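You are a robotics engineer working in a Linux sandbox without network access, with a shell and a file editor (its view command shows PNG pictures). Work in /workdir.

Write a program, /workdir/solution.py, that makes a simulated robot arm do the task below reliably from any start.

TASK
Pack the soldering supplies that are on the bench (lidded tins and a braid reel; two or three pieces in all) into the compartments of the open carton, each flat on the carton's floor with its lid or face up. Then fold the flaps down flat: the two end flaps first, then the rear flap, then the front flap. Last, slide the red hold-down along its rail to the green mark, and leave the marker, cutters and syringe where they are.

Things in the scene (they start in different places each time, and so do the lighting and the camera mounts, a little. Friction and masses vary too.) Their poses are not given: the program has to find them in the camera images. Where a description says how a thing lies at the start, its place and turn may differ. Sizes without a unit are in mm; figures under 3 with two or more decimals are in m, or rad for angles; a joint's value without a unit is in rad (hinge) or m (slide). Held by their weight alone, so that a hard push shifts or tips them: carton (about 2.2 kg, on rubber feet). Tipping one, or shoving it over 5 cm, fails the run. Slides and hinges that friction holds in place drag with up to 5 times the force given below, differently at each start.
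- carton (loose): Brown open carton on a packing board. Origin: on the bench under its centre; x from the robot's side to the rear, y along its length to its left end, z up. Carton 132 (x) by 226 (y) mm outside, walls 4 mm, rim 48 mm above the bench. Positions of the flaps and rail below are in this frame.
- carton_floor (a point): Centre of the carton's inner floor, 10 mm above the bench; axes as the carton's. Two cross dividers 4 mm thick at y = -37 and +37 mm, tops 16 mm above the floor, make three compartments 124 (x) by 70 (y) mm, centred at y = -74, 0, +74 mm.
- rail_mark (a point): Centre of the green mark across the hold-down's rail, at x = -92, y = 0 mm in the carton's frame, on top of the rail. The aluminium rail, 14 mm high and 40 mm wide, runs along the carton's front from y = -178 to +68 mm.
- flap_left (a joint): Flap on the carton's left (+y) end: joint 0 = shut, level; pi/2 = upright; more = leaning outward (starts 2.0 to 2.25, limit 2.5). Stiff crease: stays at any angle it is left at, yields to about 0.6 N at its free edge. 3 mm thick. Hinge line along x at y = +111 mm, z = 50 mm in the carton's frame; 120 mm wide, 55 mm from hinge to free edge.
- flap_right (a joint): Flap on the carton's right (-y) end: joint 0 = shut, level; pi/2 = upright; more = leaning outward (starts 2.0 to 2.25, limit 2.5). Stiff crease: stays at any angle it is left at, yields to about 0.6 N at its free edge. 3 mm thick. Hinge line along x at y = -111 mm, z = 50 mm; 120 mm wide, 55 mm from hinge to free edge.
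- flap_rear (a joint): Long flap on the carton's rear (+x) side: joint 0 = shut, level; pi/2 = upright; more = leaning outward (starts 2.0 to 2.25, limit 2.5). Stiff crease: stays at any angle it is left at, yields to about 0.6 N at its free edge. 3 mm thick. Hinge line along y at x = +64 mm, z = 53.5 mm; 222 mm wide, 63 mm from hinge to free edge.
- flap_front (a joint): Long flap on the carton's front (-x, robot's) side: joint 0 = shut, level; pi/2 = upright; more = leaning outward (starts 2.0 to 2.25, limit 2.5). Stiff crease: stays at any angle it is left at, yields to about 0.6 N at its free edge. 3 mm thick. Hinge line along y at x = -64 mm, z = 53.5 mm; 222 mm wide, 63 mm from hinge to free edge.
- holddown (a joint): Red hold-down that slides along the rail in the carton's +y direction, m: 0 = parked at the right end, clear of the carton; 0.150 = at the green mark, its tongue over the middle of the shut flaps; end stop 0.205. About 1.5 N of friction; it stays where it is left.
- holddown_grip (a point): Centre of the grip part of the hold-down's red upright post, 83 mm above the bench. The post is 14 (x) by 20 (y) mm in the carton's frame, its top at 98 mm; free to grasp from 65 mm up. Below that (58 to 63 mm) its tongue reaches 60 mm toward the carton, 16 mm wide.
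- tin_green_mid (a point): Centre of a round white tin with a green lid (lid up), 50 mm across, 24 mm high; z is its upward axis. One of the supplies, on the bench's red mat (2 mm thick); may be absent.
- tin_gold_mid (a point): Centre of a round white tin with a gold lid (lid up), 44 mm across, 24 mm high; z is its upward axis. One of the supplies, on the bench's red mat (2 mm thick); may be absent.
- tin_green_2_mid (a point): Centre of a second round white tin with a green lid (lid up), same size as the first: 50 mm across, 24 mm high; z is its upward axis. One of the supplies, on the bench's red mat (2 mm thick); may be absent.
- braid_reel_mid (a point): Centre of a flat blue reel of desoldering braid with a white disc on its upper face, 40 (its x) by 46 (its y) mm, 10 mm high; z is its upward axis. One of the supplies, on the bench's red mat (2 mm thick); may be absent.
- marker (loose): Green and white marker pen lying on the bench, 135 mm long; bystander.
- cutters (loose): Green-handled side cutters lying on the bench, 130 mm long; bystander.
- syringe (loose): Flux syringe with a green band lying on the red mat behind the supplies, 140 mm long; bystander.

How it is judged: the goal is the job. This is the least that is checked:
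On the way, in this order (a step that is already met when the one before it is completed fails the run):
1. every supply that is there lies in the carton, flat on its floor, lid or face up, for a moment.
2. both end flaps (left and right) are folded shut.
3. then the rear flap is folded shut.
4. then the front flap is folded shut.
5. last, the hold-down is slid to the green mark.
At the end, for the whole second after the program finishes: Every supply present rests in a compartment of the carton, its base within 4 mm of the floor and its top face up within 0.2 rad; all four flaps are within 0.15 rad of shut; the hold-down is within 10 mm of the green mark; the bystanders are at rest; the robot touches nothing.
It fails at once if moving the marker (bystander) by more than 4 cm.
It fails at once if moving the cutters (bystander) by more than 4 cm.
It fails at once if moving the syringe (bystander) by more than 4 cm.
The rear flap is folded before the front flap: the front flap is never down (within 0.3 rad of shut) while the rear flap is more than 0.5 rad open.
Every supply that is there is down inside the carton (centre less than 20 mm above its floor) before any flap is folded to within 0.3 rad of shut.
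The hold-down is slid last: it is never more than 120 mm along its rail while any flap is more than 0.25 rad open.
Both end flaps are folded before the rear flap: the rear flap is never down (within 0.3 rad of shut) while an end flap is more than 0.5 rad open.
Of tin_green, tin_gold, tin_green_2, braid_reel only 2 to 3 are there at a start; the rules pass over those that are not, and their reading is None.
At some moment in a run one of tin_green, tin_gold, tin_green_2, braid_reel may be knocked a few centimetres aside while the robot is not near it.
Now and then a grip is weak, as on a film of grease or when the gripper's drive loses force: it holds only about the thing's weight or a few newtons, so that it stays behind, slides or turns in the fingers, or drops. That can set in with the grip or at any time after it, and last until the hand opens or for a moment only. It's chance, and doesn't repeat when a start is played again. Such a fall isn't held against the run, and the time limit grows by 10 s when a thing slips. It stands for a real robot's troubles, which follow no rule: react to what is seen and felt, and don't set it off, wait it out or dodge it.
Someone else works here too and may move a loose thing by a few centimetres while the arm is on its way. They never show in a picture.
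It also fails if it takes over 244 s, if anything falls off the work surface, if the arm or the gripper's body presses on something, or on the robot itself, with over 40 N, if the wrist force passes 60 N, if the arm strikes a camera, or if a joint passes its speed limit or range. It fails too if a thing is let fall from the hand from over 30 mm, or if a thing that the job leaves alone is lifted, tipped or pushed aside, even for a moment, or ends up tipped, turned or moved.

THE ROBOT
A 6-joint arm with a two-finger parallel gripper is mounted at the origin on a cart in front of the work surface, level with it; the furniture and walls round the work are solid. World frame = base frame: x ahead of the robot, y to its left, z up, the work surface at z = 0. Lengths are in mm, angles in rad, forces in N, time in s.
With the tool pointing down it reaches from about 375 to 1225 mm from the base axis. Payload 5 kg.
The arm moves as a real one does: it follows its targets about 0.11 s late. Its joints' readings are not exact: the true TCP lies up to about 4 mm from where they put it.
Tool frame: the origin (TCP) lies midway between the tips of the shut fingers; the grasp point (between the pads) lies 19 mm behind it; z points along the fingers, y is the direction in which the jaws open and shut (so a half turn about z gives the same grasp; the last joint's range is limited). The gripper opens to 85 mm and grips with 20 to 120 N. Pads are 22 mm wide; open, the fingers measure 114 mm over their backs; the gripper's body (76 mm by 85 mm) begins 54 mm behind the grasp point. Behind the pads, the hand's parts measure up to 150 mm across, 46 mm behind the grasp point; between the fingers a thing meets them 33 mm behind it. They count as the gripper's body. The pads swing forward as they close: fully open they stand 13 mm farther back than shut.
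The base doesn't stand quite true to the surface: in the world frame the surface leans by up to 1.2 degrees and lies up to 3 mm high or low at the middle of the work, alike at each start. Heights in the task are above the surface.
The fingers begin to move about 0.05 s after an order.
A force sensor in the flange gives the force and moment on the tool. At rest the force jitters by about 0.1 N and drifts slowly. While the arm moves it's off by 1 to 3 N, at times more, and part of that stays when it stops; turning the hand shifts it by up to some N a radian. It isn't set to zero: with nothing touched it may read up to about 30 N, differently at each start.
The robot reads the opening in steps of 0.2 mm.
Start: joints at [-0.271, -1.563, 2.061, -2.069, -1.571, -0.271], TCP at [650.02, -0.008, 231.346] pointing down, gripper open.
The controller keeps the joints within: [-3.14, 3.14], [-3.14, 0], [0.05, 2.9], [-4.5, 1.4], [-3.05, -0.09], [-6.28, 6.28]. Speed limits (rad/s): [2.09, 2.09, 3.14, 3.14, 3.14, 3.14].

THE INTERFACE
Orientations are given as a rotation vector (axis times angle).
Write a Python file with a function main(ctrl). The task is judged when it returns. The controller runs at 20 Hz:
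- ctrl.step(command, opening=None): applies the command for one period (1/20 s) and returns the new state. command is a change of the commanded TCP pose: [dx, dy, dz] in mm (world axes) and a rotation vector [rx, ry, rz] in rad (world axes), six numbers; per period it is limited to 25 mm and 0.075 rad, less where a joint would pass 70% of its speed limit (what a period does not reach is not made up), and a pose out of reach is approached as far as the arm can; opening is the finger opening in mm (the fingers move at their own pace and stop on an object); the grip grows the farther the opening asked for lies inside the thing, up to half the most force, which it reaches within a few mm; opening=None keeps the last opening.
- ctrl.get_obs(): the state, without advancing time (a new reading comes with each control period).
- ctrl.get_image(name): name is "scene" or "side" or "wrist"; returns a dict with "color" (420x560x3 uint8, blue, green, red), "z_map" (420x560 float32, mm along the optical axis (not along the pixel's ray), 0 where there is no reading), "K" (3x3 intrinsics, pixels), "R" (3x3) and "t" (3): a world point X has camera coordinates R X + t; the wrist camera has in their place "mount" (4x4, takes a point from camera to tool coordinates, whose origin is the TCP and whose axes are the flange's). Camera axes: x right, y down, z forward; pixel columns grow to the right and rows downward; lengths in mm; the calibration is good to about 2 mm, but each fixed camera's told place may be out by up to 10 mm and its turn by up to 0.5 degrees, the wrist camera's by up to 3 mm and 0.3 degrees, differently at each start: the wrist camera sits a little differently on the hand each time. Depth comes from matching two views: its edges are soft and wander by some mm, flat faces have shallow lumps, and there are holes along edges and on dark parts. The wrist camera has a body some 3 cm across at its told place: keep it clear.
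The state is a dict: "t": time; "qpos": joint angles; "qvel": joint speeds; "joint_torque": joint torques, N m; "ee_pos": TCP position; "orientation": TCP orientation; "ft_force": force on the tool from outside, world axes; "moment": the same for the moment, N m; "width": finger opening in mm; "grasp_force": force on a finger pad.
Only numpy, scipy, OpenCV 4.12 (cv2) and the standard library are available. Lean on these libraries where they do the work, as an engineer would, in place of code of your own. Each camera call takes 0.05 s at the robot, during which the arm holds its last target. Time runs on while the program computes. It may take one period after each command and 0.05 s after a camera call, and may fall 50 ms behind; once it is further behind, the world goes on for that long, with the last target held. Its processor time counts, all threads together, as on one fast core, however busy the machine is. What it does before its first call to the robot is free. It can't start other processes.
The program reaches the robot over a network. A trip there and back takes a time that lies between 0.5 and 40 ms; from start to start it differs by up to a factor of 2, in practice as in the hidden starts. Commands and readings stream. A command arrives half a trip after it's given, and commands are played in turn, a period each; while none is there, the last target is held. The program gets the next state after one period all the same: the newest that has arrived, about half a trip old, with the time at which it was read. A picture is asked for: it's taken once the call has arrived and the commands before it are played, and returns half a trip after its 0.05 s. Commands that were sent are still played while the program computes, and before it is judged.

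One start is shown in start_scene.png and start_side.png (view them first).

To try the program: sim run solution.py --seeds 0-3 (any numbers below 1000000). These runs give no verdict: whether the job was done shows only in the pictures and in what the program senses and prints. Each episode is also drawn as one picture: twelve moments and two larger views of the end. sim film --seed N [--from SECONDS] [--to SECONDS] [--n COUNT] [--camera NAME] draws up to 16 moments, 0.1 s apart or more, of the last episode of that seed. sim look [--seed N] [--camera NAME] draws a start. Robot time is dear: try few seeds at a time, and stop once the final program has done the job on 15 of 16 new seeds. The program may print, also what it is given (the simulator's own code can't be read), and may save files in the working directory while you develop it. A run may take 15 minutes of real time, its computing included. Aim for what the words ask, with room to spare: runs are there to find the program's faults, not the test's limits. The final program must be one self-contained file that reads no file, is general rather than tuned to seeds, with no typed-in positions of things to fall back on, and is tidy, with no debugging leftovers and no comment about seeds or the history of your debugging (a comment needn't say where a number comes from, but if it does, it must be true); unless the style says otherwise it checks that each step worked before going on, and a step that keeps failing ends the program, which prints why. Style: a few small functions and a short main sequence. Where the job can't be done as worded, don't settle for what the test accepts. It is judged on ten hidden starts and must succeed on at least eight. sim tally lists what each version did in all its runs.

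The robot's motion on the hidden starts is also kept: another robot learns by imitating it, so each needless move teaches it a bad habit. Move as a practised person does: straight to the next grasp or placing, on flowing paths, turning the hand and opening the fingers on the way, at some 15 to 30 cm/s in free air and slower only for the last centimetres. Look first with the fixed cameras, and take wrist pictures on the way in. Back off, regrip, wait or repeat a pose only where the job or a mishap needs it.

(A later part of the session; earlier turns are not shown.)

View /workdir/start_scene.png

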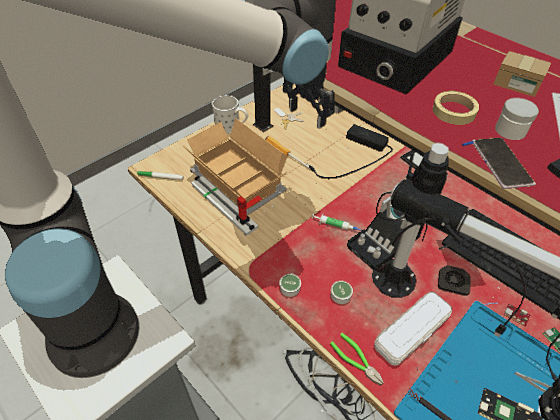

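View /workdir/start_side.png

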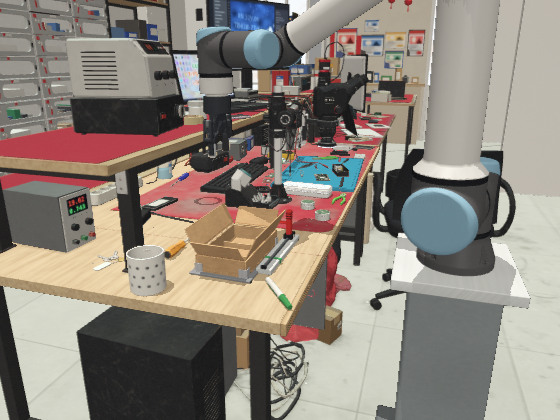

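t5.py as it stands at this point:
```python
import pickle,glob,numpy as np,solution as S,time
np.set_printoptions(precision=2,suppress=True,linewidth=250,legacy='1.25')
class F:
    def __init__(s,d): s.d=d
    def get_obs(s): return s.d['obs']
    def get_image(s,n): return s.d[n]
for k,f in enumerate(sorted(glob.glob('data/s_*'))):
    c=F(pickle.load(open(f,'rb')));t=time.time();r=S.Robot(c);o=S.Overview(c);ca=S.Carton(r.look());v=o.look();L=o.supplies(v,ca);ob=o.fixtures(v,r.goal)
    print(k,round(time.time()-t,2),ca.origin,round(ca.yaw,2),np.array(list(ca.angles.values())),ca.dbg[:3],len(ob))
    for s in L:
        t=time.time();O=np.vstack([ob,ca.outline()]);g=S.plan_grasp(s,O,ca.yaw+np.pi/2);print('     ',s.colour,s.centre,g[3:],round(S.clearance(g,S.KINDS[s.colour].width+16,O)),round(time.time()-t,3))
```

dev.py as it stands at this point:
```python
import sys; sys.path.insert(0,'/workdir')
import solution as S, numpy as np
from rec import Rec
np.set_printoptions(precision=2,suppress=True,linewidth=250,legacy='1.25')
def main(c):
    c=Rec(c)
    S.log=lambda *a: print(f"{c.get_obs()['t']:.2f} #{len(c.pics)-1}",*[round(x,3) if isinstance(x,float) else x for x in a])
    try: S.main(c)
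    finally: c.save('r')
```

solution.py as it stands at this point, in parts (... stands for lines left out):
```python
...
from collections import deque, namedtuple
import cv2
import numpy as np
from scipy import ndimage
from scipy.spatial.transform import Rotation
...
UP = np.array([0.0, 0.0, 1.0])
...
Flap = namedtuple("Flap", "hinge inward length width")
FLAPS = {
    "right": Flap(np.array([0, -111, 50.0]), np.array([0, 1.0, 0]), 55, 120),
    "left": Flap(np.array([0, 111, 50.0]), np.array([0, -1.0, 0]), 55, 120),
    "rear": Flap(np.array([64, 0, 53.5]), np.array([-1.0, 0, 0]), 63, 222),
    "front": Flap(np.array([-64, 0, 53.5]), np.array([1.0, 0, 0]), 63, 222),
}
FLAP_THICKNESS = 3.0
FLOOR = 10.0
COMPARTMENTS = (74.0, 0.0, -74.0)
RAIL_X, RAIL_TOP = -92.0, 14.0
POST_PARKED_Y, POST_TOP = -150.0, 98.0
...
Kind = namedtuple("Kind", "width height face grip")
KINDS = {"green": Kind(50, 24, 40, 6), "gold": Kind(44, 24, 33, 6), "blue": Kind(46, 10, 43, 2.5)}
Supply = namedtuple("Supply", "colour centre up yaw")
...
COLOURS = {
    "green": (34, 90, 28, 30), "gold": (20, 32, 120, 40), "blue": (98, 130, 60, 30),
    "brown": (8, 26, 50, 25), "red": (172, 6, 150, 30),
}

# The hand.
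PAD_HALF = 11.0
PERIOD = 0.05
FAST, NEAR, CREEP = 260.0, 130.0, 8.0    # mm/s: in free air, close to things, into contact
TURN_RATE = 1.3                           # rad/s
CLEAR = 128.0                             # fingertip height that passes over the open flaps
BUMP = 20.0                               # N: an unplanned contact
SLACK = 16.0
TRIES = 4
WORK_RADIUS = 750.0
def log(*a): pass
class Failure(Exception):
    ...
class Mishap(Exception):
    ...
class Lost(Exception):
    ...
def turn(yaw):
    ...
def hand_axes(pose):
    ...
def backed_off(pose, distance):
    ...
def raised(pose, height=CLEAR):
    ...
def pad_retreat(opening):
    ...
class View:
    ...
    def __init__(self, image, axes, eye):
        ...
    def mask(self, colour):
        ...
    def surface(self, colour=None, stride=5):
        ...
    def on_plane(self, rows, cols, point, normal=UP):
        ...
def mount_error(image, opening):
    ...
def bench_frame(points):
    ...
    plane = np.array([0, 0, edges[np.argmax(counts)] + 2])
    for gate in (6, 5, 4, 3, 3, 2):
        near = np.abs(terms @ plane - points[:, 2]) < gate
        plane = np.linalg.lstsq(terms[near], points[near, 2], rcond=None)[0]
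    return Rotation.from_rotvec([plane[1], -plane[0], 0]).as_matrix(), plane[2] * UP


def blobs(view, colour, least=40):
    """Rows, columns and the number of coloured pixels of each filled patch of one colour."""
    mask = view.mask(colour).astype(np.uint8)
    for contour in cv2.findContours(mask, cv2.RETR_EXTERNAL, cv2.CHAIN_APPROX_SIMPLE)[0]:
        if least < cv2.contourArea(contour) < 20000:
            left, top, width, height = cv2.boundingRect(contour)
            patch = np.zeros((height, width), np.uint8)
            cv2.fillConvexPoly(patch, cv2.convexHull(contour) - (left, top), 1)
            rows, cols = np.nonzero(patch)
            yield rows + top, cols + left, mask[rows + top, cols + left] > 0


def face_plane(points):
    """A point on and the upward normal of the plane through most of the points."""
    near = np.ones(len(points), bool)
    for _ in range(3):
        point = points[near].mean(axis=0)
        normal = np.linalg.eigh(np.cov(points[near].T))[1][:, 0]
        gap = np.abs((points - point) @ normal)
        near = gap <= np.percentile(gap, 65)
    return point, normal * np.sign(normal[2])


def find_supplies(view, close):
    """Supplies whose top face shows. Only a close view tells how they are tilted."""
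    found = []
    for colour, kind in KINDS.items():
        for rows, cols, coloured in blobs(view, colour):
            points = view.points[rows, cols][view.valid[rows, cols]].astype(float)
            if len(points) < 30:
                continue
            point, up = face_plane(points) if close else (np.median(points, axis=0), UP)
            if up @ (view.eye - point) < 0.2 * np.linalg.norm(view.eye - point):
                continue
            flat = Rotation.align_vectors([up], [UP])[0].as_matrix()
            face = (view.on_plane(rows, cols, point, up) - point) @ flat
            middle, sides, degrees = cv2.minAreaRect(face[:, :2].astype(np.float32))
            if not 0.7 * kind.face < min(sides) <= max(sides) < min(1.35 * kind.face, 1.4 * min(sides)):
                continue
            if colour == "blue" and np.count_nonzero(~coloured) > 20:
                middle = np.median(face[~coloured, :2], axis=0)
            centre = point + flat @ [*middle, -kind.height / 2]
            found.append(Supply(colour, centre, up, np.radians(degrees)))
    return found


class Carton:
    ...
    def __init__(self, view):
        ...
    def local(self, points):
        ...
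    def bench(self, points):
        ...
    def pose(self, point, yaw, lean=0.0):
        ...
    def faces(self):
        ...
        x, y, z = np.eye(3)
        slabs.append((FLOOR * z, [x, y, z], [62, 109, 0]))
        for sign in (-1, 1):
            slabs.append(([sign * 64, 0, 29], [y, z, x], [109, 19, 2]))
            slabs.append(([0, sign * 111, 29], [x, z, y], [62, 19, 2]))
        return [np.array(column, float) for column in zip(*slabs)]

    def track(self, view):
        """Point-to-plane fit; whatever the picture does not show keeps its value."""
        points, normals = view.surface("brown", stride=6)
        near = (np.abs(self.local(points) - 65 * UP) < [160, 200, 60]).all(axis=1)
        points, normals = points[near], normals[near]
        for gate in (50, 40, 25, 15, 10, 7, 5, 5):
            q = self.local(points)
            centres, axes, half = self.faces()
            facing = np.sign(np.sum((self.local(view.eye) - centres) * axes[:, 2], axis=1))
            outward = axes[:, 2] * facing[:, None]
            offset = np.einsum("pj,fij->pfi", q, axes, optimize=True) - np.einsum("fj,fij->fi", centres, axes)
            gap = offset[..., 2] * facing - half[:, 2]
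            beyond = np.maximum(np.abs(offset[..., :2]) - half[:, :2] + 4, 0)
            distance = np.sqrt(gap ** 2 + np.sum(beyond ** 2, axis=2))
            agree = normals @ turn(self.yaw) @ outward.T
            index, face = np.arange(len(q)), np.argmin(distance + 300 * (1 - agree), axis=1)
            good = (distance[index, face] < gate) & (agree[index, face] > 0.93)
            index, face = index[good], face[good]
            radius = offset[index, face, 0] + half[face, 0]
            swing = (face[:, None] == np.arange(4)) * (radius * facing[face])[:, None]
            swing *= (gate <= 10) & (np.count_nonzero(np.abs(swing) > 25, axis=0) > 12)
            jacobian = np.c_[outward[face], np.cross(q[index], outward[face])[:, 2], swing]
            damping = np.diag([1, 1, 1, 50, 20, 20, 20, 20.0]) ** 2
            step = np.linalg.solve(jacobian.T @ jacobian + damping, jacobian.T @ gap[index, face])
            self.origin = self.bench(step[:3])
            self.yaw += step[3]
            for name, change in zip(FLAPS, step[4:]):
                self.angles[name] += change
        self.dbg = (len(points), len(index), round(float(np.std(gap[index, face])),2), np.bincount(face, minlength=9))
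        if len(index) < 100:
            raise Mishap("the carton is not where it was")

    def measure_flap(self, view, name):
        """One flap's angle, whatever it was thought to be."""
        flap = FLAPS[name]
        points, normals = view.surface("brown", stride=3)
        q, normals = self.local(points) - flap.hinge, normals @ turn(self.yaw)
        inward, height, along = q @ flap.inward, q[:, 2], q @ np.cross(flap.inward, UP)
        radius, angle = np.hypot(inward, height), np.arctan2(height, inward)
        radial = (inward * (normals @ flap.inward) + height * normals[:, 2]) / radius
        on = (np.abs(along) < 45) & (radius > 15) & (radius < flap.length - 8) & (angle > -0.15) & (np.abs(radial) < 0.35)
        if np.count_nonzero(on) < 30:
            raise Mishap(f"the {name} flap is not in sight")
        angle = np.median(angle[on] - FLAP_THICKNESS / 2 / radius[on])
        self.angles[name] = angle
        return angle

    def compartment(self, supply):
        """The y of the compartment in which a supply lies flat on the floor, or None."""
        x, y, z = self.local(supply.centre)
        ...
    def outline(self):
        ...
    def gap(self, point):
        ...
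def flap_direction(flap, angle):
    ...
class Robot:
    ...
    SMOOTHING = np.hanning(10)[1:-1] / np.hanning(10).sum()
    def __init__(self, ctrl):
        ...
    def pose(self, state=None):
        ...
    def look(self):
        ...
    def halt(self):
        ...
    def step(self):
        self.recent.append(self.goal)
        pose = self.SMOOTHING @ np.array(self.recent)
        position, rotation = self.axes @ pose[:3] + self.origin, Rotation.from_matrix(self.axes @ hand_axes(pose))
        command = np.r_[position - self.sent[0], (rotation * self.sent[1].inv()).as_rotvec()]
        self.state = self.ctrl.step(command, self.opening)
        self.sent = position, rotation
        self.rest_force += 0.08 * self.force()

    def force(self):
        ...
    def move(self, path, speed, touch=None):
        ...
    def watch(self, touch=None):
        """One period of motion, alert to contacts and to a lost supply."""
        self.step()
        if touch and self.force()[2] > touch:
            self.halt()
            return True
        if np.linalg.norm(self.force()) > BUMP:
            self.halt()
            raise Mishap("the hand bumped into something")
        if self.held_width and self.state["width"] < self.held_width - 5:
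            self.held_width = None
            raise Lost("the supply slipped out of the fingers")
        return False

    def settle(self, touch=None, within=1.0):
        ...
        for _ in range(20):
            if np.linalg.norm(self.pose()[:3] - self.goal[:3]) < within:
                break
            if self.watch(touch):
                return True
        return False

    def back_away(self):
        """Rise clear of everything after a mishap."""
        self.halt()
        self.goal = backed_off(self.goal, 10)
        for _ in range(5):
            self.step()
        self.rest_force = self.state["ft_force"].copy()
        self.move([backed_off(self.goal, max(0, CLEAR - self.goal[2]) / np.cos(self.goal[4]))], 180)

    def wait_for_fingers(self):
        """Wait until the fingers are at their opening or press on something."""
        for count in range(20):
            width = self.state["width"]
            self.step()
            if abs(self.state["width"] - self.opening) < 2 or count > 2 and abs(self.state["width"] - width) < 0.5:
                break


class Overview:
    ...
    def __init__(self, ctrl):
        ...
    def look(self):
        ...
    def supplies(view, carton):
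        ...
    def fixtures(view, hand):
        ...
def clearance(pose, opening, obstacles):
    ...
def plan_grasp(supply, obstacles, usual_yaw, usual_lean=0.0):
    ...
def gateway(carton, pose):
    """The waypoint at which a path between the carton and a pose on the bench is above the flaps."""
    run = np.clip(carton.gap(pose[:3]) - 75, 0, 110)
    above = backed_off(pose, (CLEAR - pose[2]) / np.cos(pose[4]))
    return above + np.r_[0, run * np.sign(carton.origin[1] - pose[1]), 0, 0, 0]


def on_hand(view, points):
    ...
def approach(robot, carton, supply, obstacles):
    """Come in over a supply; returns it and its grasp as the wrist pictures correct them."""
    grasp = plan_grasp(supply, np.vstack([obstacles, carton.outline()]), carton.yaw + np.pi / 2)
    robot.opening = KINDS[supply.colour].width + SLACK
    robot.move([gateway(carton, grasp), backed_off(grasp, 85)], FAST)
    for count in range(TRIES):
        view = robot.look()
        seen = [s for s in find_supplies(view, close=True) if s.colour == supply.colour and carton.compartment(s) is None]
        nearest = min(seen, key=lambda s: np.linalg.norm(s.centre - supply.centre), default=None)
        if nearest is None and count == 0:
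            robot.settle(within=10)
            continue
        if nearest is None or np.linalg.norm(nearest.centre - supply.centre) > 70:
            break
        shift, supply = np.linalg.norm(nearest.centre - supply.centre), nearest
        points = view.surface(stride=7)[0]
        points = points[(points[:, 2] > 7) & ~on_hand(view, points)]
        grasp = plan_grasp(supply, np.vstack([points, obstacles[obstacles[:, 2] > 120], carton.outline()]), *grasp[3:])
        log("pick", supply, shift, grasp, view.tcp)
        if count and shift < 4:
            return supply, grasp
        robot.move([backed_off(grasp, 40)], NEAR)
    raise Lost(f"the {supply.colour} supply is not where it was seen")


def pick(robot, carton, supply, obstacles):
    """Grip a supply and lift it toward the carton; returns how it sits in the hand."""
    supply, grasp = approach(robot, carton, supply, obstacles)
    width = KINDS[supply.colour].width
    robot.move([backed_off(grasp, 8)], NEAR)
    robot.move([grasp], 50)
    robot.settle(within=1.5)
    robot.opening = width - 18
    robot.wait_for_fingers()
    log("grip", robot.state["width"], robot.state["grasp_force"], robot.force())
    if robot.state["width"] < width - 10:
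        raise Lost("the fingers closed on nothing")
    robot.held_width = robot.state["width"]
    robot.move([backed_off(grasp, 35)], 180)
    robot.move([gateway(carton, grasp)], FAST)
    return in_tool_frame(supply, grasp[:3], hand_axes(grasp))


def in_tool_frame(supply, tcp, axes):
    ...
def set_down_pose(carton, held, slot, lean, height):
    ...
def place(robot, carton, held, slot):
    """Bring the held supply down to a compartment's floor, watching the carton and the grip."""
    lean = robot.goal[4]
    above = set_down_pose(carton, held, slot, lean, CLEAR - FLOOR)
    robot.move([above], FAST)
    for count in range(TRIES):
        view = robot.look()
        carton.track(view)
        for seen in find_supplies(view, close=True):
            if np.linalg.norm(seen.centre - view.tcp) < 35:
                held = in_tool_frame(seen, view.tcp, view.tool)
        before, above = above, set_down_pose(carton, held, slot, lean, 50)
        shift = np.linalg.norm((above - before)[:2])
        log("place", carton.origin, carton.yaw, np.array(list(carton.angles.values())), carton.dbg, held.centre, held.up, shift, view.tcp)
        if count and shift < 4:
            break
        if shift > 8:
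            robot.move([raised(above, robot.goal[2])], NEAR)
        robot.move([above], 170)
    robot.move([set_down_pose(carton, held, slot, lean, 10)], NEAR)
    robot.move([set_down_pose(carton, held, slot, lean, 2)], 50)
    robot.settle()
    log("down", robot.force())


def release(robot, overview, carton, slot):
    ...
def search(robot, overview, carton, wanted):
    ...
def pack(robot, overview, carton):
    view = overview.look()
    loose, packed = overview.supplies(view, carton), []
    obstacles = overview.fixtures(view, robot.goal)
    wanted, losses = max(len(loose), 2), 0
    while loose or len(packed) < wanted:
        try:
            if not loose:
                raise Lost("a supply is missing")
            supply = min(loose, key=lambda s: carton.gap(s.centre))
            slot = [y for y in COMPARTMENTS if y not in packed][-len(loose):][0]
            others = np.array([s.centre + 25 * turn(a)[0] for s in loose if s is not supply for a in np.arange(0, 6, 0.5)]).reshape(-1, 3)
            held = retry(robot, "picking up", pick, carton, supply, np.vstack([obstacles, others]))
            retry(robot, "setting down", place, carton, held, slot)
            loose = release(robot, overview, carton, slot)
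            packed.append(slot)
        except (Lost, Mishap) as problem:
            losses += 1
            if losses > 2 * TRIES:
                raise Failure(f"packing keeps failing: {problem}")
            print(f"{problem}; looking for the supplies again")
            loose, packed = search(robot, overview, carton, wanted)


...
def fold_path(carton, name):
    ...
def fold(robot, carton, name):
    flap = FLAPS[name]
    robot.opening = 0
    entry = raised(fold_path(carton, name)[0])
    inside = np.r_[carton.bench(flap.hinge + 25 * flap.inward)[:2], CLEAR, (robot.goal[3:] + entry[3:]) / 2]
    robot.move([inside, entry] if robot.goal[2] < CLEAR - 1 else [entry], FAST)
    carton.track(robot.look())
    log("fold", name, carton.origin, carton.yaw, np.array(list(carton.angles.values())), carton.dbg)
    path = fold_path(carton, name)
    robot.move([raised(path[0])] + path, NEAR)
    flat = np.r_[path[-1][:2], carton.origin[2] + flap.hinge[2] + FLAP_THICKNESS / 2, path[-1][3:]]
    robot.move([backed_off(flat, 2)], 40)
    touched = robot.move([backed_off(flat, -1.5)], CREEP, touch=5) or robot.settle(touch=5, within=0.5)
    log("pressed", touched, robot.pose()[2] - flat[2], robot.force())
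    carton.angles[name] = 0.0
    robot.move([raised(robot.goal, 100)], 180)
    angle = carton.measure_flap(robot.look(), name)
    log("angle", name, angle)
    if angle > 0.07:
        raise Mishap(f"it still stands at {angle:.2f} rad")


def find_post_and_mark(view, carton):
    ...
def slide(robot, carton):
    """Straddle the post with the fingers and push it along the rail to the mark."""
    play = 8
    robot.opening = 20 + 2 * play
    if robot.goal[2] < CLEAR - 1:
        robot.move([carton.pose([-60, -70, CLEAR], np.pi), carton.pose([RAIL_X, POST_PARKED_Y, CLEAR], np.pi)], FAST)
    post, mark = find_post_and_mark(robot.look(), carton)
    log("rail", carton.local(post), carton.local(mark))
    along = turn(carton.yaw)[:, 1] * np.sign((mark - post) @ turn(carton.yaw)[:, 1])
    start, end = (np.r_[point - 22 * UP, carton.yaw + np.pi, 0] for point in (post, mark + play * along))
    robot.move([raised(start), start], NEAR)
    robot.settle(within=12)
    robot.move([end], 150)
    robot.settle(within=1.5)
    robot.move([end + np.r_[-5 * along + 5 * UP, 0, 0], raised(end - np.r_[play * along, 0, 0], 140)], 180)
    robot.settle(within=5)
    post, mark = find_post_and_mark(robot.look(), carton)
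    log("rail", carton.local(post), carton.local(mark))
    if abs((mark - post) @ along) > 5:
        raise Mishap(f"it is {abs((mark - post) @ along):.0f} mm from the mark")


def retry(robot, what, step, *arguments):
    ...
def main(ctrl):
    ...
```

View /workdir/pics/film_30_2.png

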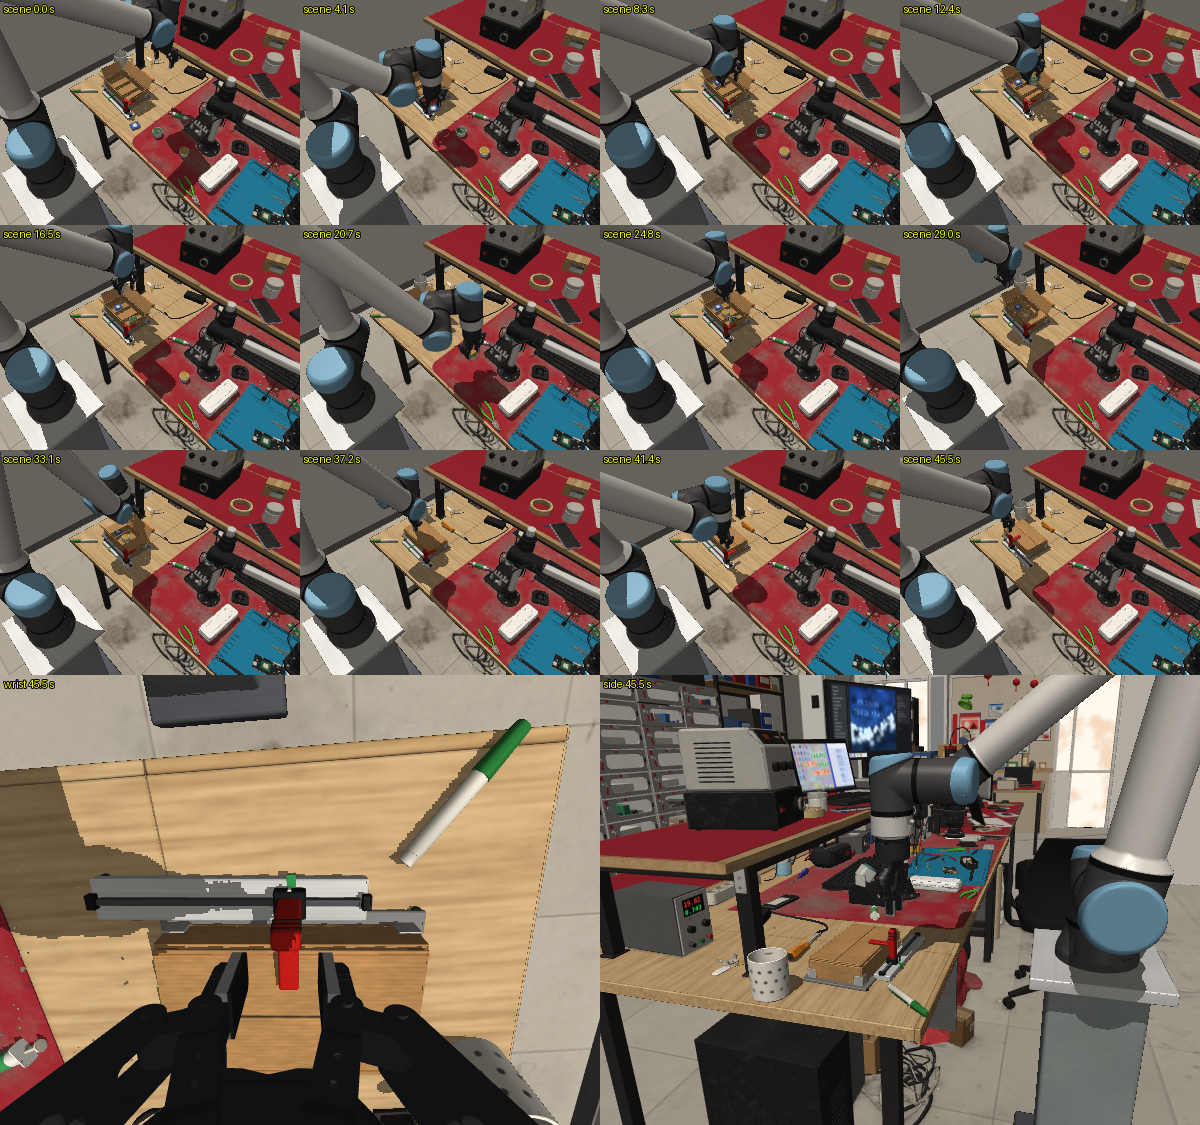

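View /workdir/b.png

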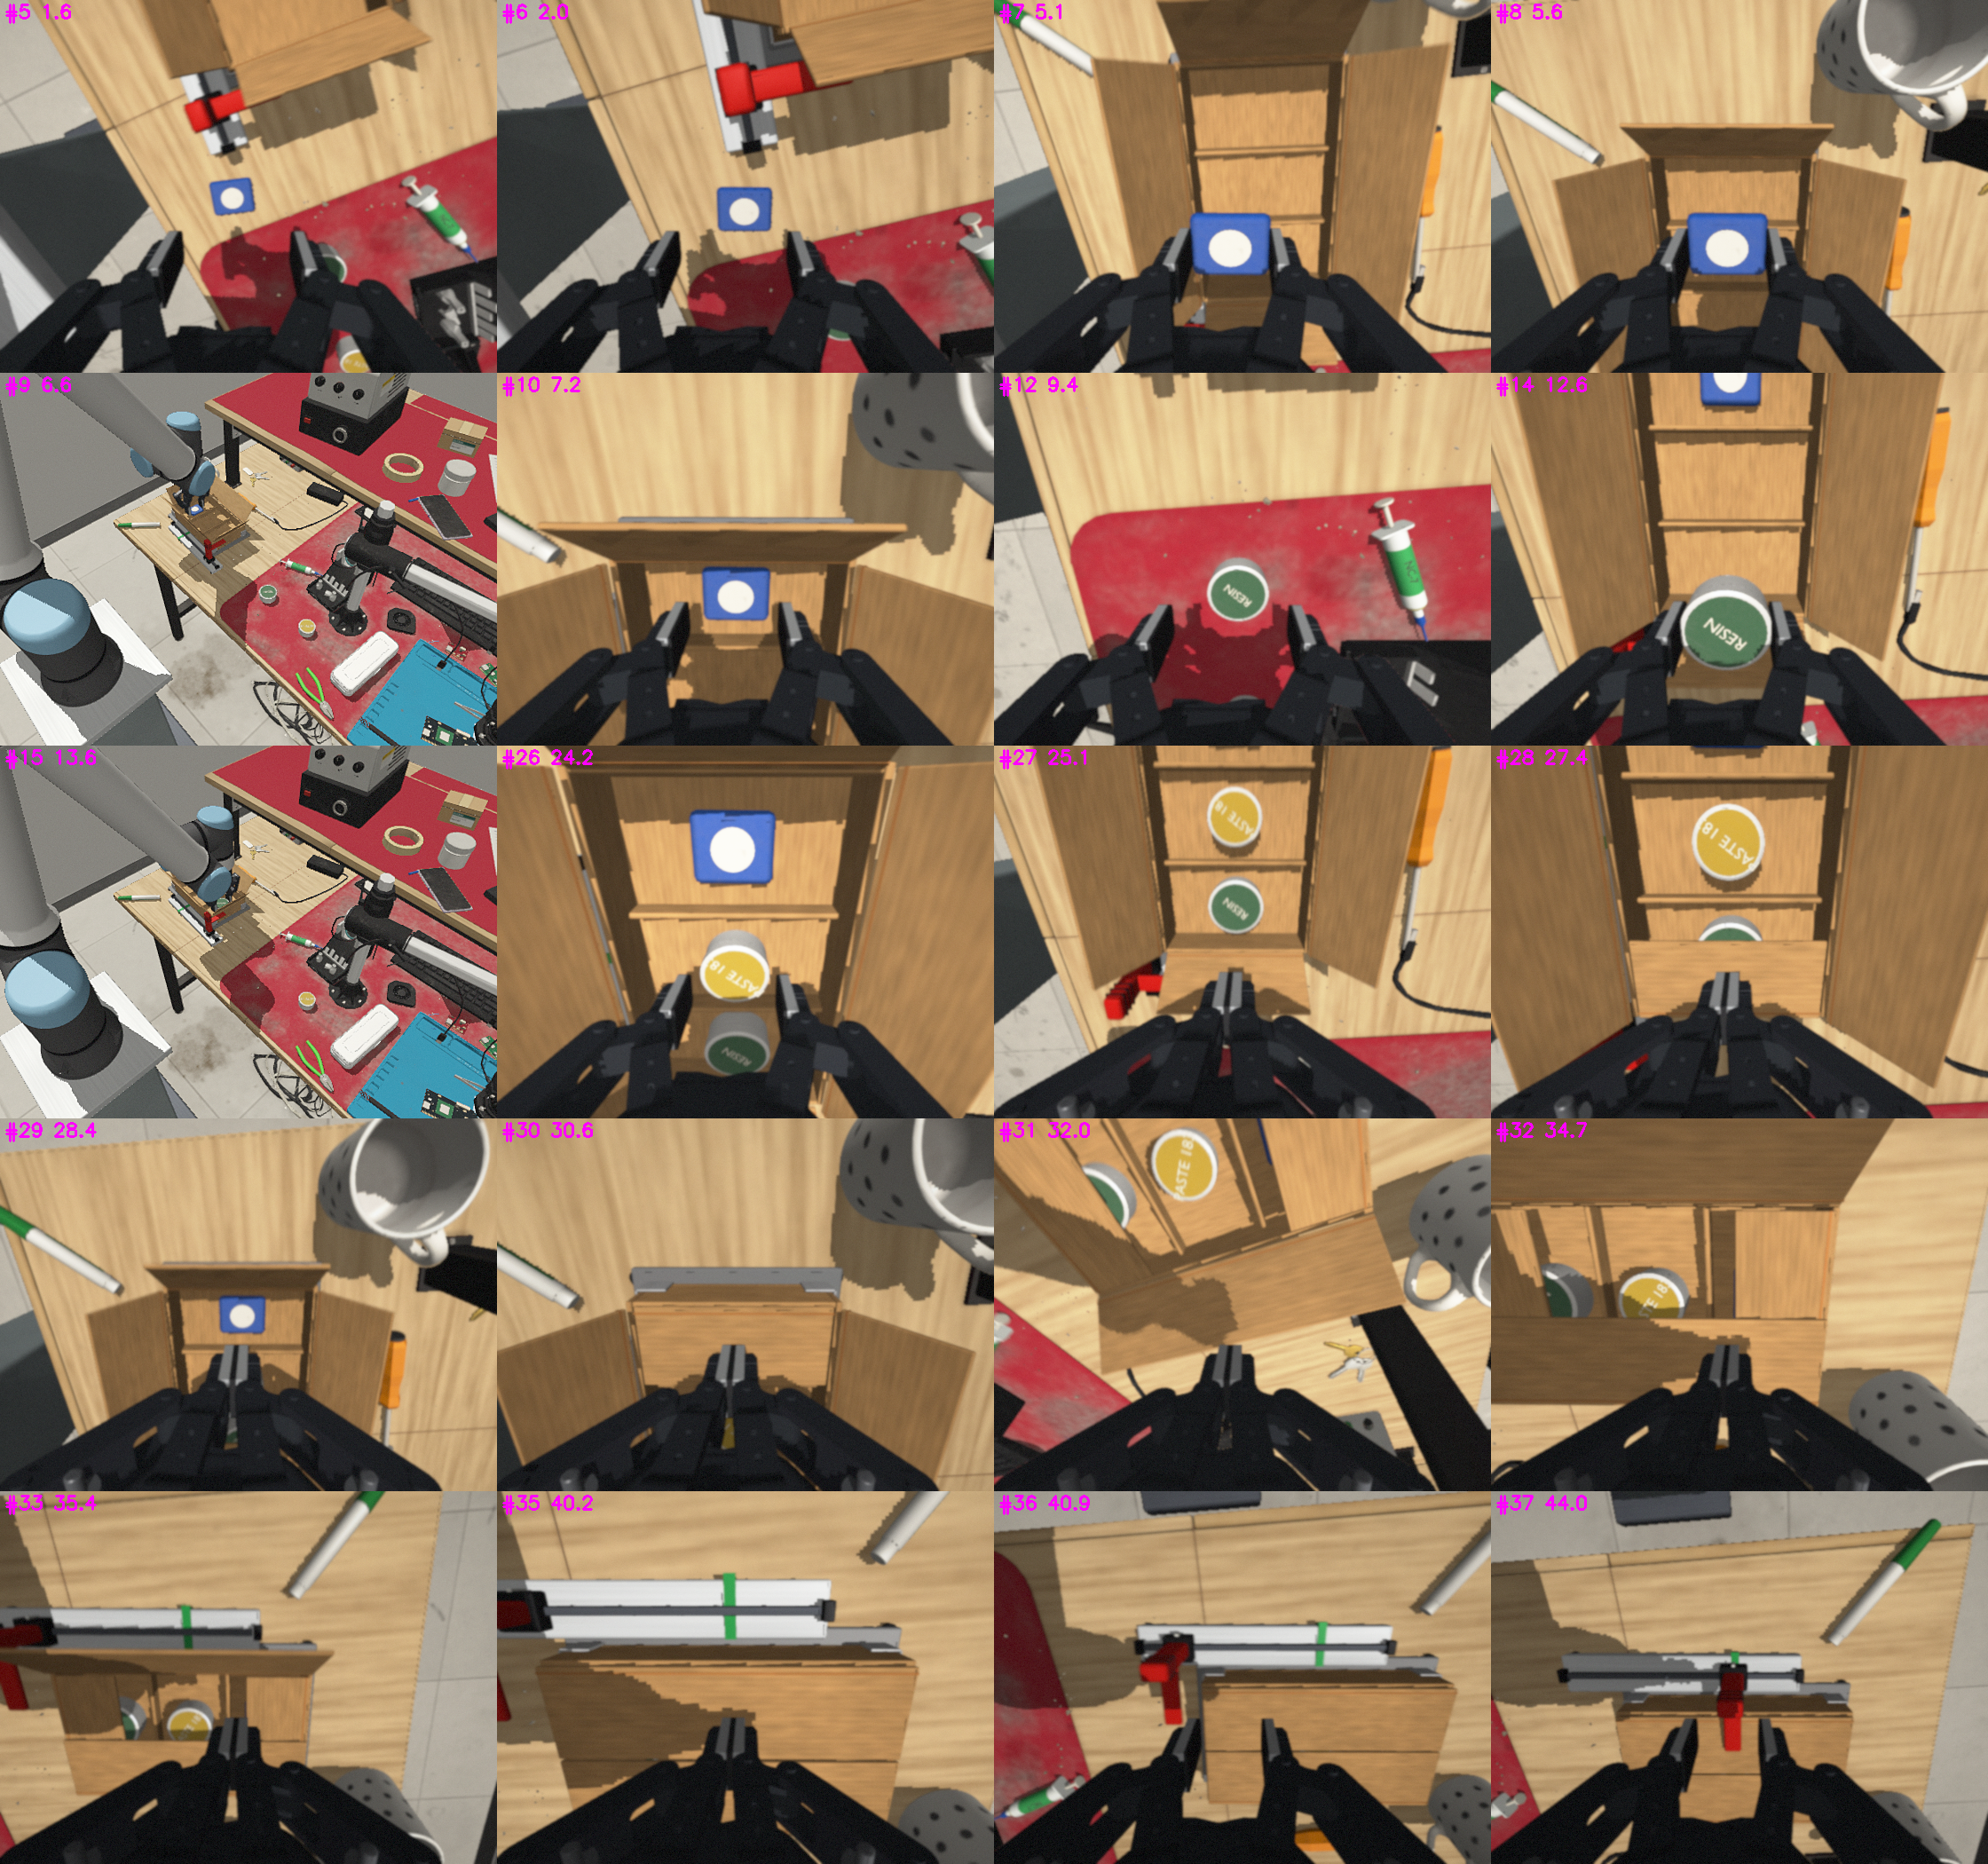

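```bash
cd /workdir; python3 - <<'E'
s=open('solution.py').read()
def rep(a,b,n=1):
    global s
    assert s.count(a)>=1,a
    s=s.replace(a,b)
a=s.index('def blobs(');b=s.index('def face_plane(')
s=s[:a]+'''def blobs(mask, bridge):
    """Rows and columns of each patch of a mask, joined across lettering and filled."""
    joined = cv2.morphologyEx(mask.astype(np.uint8), cv2.MORPH_CLOSE, np.ones((bridge, bridge), np.uint8))
    contours, nesting = cv2.findContours(joined, cv2.RETR_CCOMP, cv2.CHAIN_APPROX_SIMPLE)
    for index, contour in enumerate(contours):
        if nesting[0, index, 3] < 0 and 40 < cv2.contourArea(contour) < 20000:
            left, top, width, height = cv2.boundingRect(contour)
            patch = np.zeros((height, width), np.uint8)
            cv2.fillConvexPoly(patch, cv2.convexHull(contour) - (left, top), 1)
            rows, cols = np.nonzero(patch)
            yield rows + top, cols + left


'''+s[b:]
rep('''        for rows, cols, coloured in blobs(view, colour):
''','''        mask = view.mask(colour)
        if close and colour != "blue":
            mask &= view.points[..., 2] > FLOOR + 6    # brightly lit wood and cardboard look like gold
        for rows, cols in blobs(mask, bridge=5):
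''')
rep('''            if colour == "blue" and np.count_nonzero(~coloured) > 20:
                middle = np.median(face[~coloured, :2], axis=0)
''','''            disc = ~mask[rows, cols]
            if colour == "blue" and disc.mean() > 0.1:
                middle = np.median(face[disc, :2], axis=0)
''')
a=s.index('    def track(self');b=s.index('    def measure_flap')
s=s[:a]+'''    def track(self, view):
        """Update from a picture; a far shift is believed only if it explains clearly more points."""
        points, normals = view.surface("brown", stride=6)
        q = self.local(points)
        on_divider = (q[:, 2] > FLOOR + 4) & (q[:, 2] < FLOOR + 19)
        near = (np.abs(q - 65 * UP) < [160, 200, 60]).all(axis=1) & ~on_divider
        seen = points[near], normals[near], view.eye
        start = self.origin, self.yaw, self.angles
        stayed = self.fit(*seen, gates=(9, 6, 5))
        result = self.origin, self.yaw, self.angles
        self.origin, self.yaw, self.angles = start
        moved = self.fit(*seen, gates=(50, 35, 20, 9, 6, 5))
        if moved < 1.02 * stayed + 15:
            self.origin, self.yaw, self.angles = result
        self.dbg = (int(near.sum()), stayed, moved)
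        if max(stayed, moved) < 40:
            raise Mishap("the carton is not where it was")

    def fit(self, points, normals, eye, gates):
        """Point-to-plane fit that leaves unseen values alone; returns how many points it explains."""
        for gate in gates:
            q = self.local(points)
            centres, axes, half = self.faces()
            facing = np.sign(np.sum((self.local(eye) - centres) * axes[:, 2], axis=1))
            outward = axes[:, 2] * facing[:, None]
            offset = np.tensordot(q, axes, (1, 2)) - np.einsum("fj,fij->fi", centres, axes)
            gap = offset[..., 2] * facing - half[:, 2]
            beyond = np.maximum(np.abs(offset[..., :2]) - half[:, :2] + 4, 0)
            distance = np.sqrt(gap ** 2 + beyond[..., 0] ** 2 + beyond[..., 1] ** 2)
            agree = normals @ turn(self.yaw) @ outward.T
            index, face = np.arange(len(q)), np.argmin(distance + 300 * (1 - agree), axis=1)
            good = (distance[index, face] < gate) & (agree[index, face] > 0.93)
            index, face = index[good], face[good]
            radius = offset[index, face, 0] + half[face, 0]
            swing = (face[:, None] == np.arange(4)) * (radius * facing[face])[:, None]
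            swing *= (gate < 10) & (np.count_nonzero(np.abs(swing) > 25, axis=0) > 12)
            jacobian = np.c_[outward[face], np.cross(q[index], outward[face])[:, 2], swing]
            damping = np.diag([2, 2, 2, 150, 20, 20, 20, 20.0]) ** 2
            step = np.linalg.solve(jacobian.T @ jacobian + damping, jacobian.T @ gap[index, face])
            self.origin = self.bench(step[:3])
            self.yaw = self.yaw + step[3]
            self.angles = {name: self.angles[name] + change for name, change in zip(FLAPS, step[4:])}
        return np.count_nonzero(np.abs(gap[index, face]) < 2)

'''+s[b:]
rep("self.rest_force += 0.08 * self.force()","self.rest_force += np.clip(0.08 * self.force(), -0.3, 0.3)\n        return command[:3]")
rep('''        self.step()
        if touch and''','''        motion = self.step()
        if touch and''')
rep("if np.linalg.norm(self.force()) > BUMP:","if np.linalg.norm(self.force()) > BUMP and self.force() @ motion < 0:")
a=s.index('    def back_away');b=s.index('    def wait_for_fingers')
s=s[:a]+'''    def back_away(self):
        """Rise clear of everything after a mishap."""
        self.halt()
        self.move([backed_off(self.goal, max(0, CLEAR - self.goal[2]) / np.cos(self.goal[4]))], 180)

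'''+s[b:]
rep('''    return above + np.r_[0, run * np.sign(carton.origin[1] - pose[1]), 0, 0, 0]''','''    heading = (carton.origin - above[:3])[:2]
    return above + np.r_[run * heading / (np.linalg.norm(heading) + 1), 0, 0, 0]''')
rep('''    robot.move([gateway(carton, grasp), backed_off(grasp, 85)], FAST)
''','''    gate, hover = gateway(carton, grasp), backed_off(grasp, 85)
    if np.linalg.norm((robot.goal - hover)[:2]) < np.linalg.norm((gate - hover)[:2]):
        gate = robot.goal
    robot.move([gate, hover], FAST)
''')
rep("    robot.settle(within=1.5)\n    robot.opening = width - 18","    robot.settle(within=2.5)\n    robot.opening = width - 18")
rep("lean, 2)], 50)\n    robot.settle()","lean, 2.5)], 50)\n    robot.settle(within=1.5)")
rep("[-len(loose):][0]","[-max(len(loose), wanted - len(packed)):][0]")
rep('''    robot.move([backed_off(flat, 2)], 40)
''','''    robot.move([backed_off(flat, 2.5)], 30)
''')
rep("CREEP = 260.0, 130.0, 8.0","CREEP = 260.0, 130.0, 7.0")
rep('''    angle = carton.measure_flap(robot.look(), name)
    log("angle", name, angle)''','''    view = robot.look()
    carton.track(view)
    angle = carton.measure_flap(view, name)
    log("angle", name, angle, carton.origin, carton.yaw, carton.dbg)''')
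open('solution.py','w').write(s)
E
cat > t6.py <<'E'
import pickle,glob,numpy as np,solution as S,time,sys
np.set_printoptions(precision=2,suppress=True,linewidth=250,legacy='1.25')
for f in sys.argv[1:]:
    log,pics=pickle.load(open(f,'rb'))
    class F:
        i=0
        def get_obs(s): return pics[0][2]
        def get_image(s,n): return [p for p in pics if p[0]==n][0][1]
    c=F();r=S.Robot(c);o=S.Overview(c);ca=S.Carton(r.look())
    for i,p in enumerate(pics):
        if p[0]=='scene':
            c.get_image=lambda n:p[1];t=time.time();L=o.supplies(o.look(),ca);print(i,round(time.time()-t,3),[(s.colour,s.centre) for s in L])
E
python3 t6.py data/r_*; python3 t5.py | grep -c '^      '; sim run dev.py --seeds 21-26 > o.txt; grep -v -E ' (pick|place|down|left) ' o.txt | cut -c1-250
```

```text
2 0.015 [('green', array([ 396.79, -287.87,    8.46])), ('green', array([ 431.74, -168.31,   11.92]))]
4 0.013 [('green', array([ 396.02, -288.46,   10.21])), ('green', array([ 431.03, -168.92,   13.29]))]
9 0.013 [('green', array([ 383.47, -266.14,   10.11]))]
15 0.013 []
2 0.017 [('green', array([ 468.89, -136.5 ,   11.61])), ('gold', array([ 480.49, -293.89,    9.23])), ('blue', array([421.63, -27.86,   3.18]))]
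4 0.016 [('green', array([ 469.8 , -135.63,    9.92])), ('gold', array([ 479.16, -294.71,   11.66])), ('blue', array([422.21, -27.1 ,   1.96]))]
9 0.015 [('green', array([ 484.84, -145.32,    9.64])), ('gold', array([ 482.  , -292.49,    7.76]))]
15 0.013 [('gold', array([ 481.28, -292.94,    9.08]))]
18 0.014 [('gold', array([ 482.04, -292.47,    7.69]))]
20 0.015 [('gold', array([ 481.8 , -292.62,    8.13]))]
25 0.013 []
50
seed 21: ran (24.93 s, 0.1 s of it while the program computed)
  peaks (forces smoothed over 0.04 s; joint_speed as a share of its limit): {'wrist_N': 16.32, 'joint_speed': 0.51}
  printed:
    3.47 #6 grip 47.73 59.459 [-1.72  2.26 13.87]
    10.77 #12 grip 41.514 59.417 [-0.95  0.75  9.03]
    the blue supply is not where it was seen; looking for the supplies again
    18.66 #20 search []
    21.89 #22 search [Supply(colour='green', centre=array([552.72, 213.64,  23.6 ]), up=array([-0.01, -0.  ,  1.  ]), yaw=0.14583210471067626), Supply(colour='gold', centre=array([563.19, 140.9 ,  23.22]), up=array([ 0.  , -0.02,  1.  ]), yaw=0.60211
    23.52 #24 search [Supply(colour='green', centre=array([552.72, 213.64,  23.6 ]), up=array([-0.01, -0.  ,  1.  ]), yaw=0.14583210471067626), Supply(colour='gold', centre=array([563.19, 140.9 ,  23.22]), up=array([ 0.  , -0.02,  1.  ]), yaw=0.60211
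    stopped: only 2 of the 3 supplies can be found
    saved data/r_500237308982.pkl
seed 22: ran (43.2 s, 0.13 s of it while the program computed)
  peaks (forces smoothed over 0.04 s; joint_speed as a share of its limit): {'wrist_N': 16.17, 'joint_speed': 0.51}
  printed:
    3.58 #6 grip 47.73 59.981 [-0.87  1.31 12.19]
    10.31 #12 grip 47.73 59.534 [-1.88  1.4  13.79]
    17.98 #18 grip 41.514 59.631 [-0.85  0.94  6.66]
    22.48 #23 fold right [561.89 116.65   0.57] 0.096 [2.05 2.02 2.14 2.16] (2409, 1898, 1898)
    24.68 #23 pressed True -0.912 [-2.82  1.52  7.94]
    25.05 #24 angle right -0.008 [561.97 117.15   0.82] 0.098 (4092, 2931, 2091)
    28.18 #25 pressed True -0.657 [-3.47 -0.27  9.08]
    29.92 #27 fold rear [561.49 116.99   0.73] 0.095 [0.   0.01 2.15 2.16] (1916, 1508, 841)
    32.12 #27 pressed True -0.688 [-3.84 -0.1   6.34]
    32.43 #28 angle rear -0.005 [562.17 116.86   0.99] 0.094 (3130, 2650, 1781)
    33.11 #29 fold front [559.79 116.68   0.7 ] 0.092 [-0.    0.   -0.    2.16] (668, 474, 479)
    35.41 #29 pressed True -0.629 [-3.71  0.28  9.77]
    35.73 #30 angle front -0.02 [562.07 117.55   1.66] 0.095 (1344, 1105, 1103)
    36.45 #31 rail [ -94.34 -151.06   97.11] [-98.84  -2.78  97.11]
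    39.47 #32 rail [-95.28  -3.16  97.13] [-112.74    2.46   97.13]
    sliding the hold-down: it is 6 mm from the mark
    39.59 #33 rail [-95.84  -3.21  97.28] [-112.46    2.34   97.28]
    41.76 #34 rail [-95.     2.29  97.08] [-113.7     2.27   97.08]
    done
    saved data/r_550804933721.pkl
seed 23: ran (48.9 s)
  peaks (forces smoothed over 0.04 s; joint_speed as a share of its limit): {'wrist_N': 12.32, 'joint_speed': 0.49}; upsets: ['carton was moved 27 mm at 1.0 s']
  printed:
    3.34 #6 grip 41.514 59.898 [-0.72  0.34  6.36]
    10.82 #12 grip 47.73 60.167 [-1.27  0.73  9.08]
    18.37 #18 grip 43.956 59.944 [-0.32  0.43  7.2 ]
    22.93 #23 fold right [555.76 116.5   -0.07] 0.009 [2.21 2.02 2.04 2.17] (2176, 1793, 1793)
    25.32 #23 pressed False -1.198 [0.42 1.06 0.11]
    25.70 #24 angle right -0.0 [555.63 116.5   -0.24] 0.009 (4037, 2942, 2278)
    29.03 #25 pressed False -1.184 [-0.03 -0.97  0.49]
    30.80 #27 fold rear [556.63 119.17  -0.37] 0.02 [-0.01  0.01  2.04  2.17] (1933, 1551, 1490)
    32.95 #27 pressed True -0.707 [-3.18 -0.67  5.31]
    33.33 #28 angle rear 0.003 [555.52 122.1    0.01] 0.005 (3159, 2641, 2611)
    34.06 #29 fold front [553.18 122.09   0.05] 0.006 [-0.    0.01  0.    2.16] (584, 420, 213)
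    36.41 #29 pressed False -1.108 [-0.99 -0.19  3.7 ]
    36.79 #30 angle front -0.007 [555.97 122.44   1.04] 0.009 (1376, 1140, 1140)
    37.52 #31 rail [ -93.36 -141.68   95.66] [-98.28  -4.52  95.66]
    40.54 #32 rail [-97.76  -5.66  96.77] [-102.12   10.75   96.77]
    sliding the hold-down: it is 16 mm from the mark
    40.67 #33 rail [-96.73  -4.6   96.83] [-101.59   10.77   96.83]
    42.86 #34 rail [-100.75   10.86   96.83] [-109.14   24.66   96.83]
    sliding the hold-down: it is 14 mm from the mark
    42.98 #35 rail [-100.1    10.69   96.99] [-108.71   24.62   96.99]
    45.16 #36 rail [-105.06   23.43   96.64] [-116.34   37.8    96.64]
    sliding the hold-down: it is 14 mm from the mark
    45.29 #37 rail [-105.59   24.55   96.9 ] [-116.73   37.8    96.9 ]
    47.52 #38 rail [-110.66   36.51   97.06] [-125.26   49.98   97.06]
    sliding the hold-down: it is 13 mm from the mark
    stopped: sliding the hold-down keeps failing
    saved data/r_552653145813.pkl
seed 24: ran (45.13 s, 0.07 s of it while the program computed)
  peaks (forces smoothed over 0.04 s; joint_speed as a share of its limit): {'wrist_N': 15.77, 'joint_speed': 0.43}; upsets: ['tin_green was moved 35 mm at 1.0 s', 'tin_green_2 knocked at 29.9 s']
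  printed:
    3.42 #6 grip 47.508 60.157 [-1.17 -0.18  9.2 ]
    the supply slipped out of the fingers; looking for the supplies again
    4.95 #8 search [Supply(colour='green', centre=array([564.82, -53.31,  10.83]), up=array([0., 0., 1.]), yaw=0.0447051120267231), Supply(colour='green', centre=array([ 435.1 , -313.8 ,   12.24]), up=array([0., 0., 1.]), yaw=0.7665678168568523), Sup
    6.68 #10 grip 47.508 60.121 [-0.88  0.06  9.04]
    14.04 #16 grip 43.956 59.359 [-0.87  1.76 13.37]
    21.84 #22 grip 47.508 60.154 [-0.5   0.83  8.79]
    26.48 #27 fold right [580.71 167.02  -0.89] 0.05 [2.05 2.01 2.03 2.2 ] (2087, 1709, 1709)
    28.63 #27 pressed False -1.041 [ 0.39  0.96 -0.23]
    29.00 #28 angle right -0.004 [580.81 166.99  -1.19] 0.05 (3921, 2839, 2035)
    32.22 #29 pressed False -1.121 [ 0.3  -0.69  0.42]
    33.95 #31 fold rear [580.89 167.66  -0.56] 0.046 [ 0.01 -0.    2.04  2.19] (1882, 1497, 843)
    36.20 #31 pressed False -1.158 [-1.01 -0.3   0.28]
    36.58 #32 angle rear 0.0 [581.28 169.48  -1.09] 0.053 (3020, 2483, 2342)
    37.29 #33 fold front [580.36 169.32  -0.99] 0.051 [0.02 0.01 0.   2.2 ] (614, 457, 267)
    39.69 #33 pressed False -1.182 [ 0.7  -0.    0.17]
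    40.06 #34 angle front -0.011 [581.27 169.79  -1.03] 0.049 (1301, 1077, 1077)
    40.77 #35 rail [ -93.5  -147.43   97.97] [-98.5   -3.42  97.97]
    43.74 #36 rail [-94.1   -3.44  97.92] [-111.06   -2.83   97.92]
    done
    saved data/r_555975201379.pkl
seed 25: ran (33.48 s, 0.05 s of it while the program computed)
  peaks (forces smoothed over 0.04 s; joint_speed as a share of its limit): {'wrist_N': 19.71, 'joint_speed': 0.49}
  printed:
    3.56 #6 grip 41.514 59.244 [-1.32  1.6   9.57]
    10.63 #12 grip 47.73 59.783 [-0.91  1.61 11.  ]
    14.97 #17 fold right [544.4  133.81   0.1 ] 0.083 [2.06 2.14 2.08 2.05] (2216, 1766, 1766)
    17.02 #17 pressed True -0.34 [-2.65  0.78  6.57]
    17.40 #18 angle right -0.001 [544.73 133.84   1.54] 0.085 (4191, 3000, 2156)
    20.68 #19 pressed True -0.823 [-2.22 -1.21  7.02]
    22.43 #21 fold rear [544.44 135.08   0.67] 0.079 [ 0.01 -0.01  2.08  2.06] (2026, 1501, 849)
    24.73 #21 pressed True -0.985 [-3.2  -0.15  6.99]
    25.12 #22 angle rear -0.007 [544.89 134.89   1.64] 0.086 (3233, 2707, 2546)
    25.79 #23 fold front [544.69 134.72   0.32] 0.081 [ 0.02 -0.01 -0.01  2.05] (495, 345, 344)
    27.94 #23 pressed True -0.508 [-5.28 -0.06 10.96]
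    28.32 #24 angle front -0.013 [545.05 134.15   1.28] 0.086 (1364, 1136, 1135)
    29.09 #25 rail [ -94.01 -146.36   97.75] [-98.95  -0.44  97.75]
    32.12 #26 rail [-93.13  -0.96  97.79] [-110.9    -0.26   97.79]
    done
    saved data/r_590162515011.pkl
seed 26: ran (43.61 s, 0.06 s of it while the program computed)
  peaks (forces smoothed over 0.04 s; joint_speed as a share of its limit): {'wrist_N': 13.44, 'joint_speed': 0.49}
  printed:
    3.38 #6 grip 47.508 59.729 [-0.79  0.43 10.89]
    10.73 #12 grip 41.292 58.983 [-0.67  1.18 10.78]
    17.99 #18 grip 47.508 59.877 [-0.39  0.95  9.53]
    22.38 #23 fold right [584.82 131.72  -0.17] 0.107 [2.04 2.19 2.16 2.12] (2172, 1757, 1757)
    24.58 #23 pressed False -1.191 [-0.03  0.16  0.38]
    24.96 #24 angle right 0.063 [585.01 132.01   0.48] 0.107 (4039, 2945, 2285)
    28.23 #25 pressed False -1.019 [ 0.25 -0.87  0.21]
    30.66 #27 pressed False -1.081 [-0.06 -0.15  0.2 ]
    32.40 #29 fold rear [583.51 131.44   0.3 ] 0.105 [0.05 0.07 2.15 2.12] (1996, 1520, 1522)
    34.70 #29 pressed False -1.04 [-1.46 -0.11  0.57]
    35.07 #30 angle rear 0.058 [584.71 130.39   0.74] 0.109 (3212, 2623, 2623)
    35.73 #31 fold front [584.28 130.     0.32] 0.111 [0.03 0.02 0.06 2.11] (592, 392, 153)
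    38.08 #31 pressed False -1.175 [ 0.61  0.04 -0.04]
    38.46 #32 angle front 0.045 [585.56 129.99   2.05] 0.107 (1374, 1190, 1178)
    39.23 #33 rail [ -93.55 -142.38   96.6 ] [-98.7   -1.11  96.6 ]
    42.24 #34 rail [-94.56  -1.7   96.37] [-111.06    1.72   96.37]
    done
    saved data/r_665787407153.pkl
seed 21 drawn, picture: /workdir/pics/film_36_21.png
seed 22 drawn, picture: /workdir/pics/film_36_22.png
seed 23 drawn, picture: /workdir/pics/film_36_23.png
seed 24 drawn, picture: /workdir/pics/film_36_24.png
seed 25 drawn, picture: /workdir/pics/film_36_25.png
seed 26 drawn, picture: /workdir/pics/film_36_26.png
6 run
```

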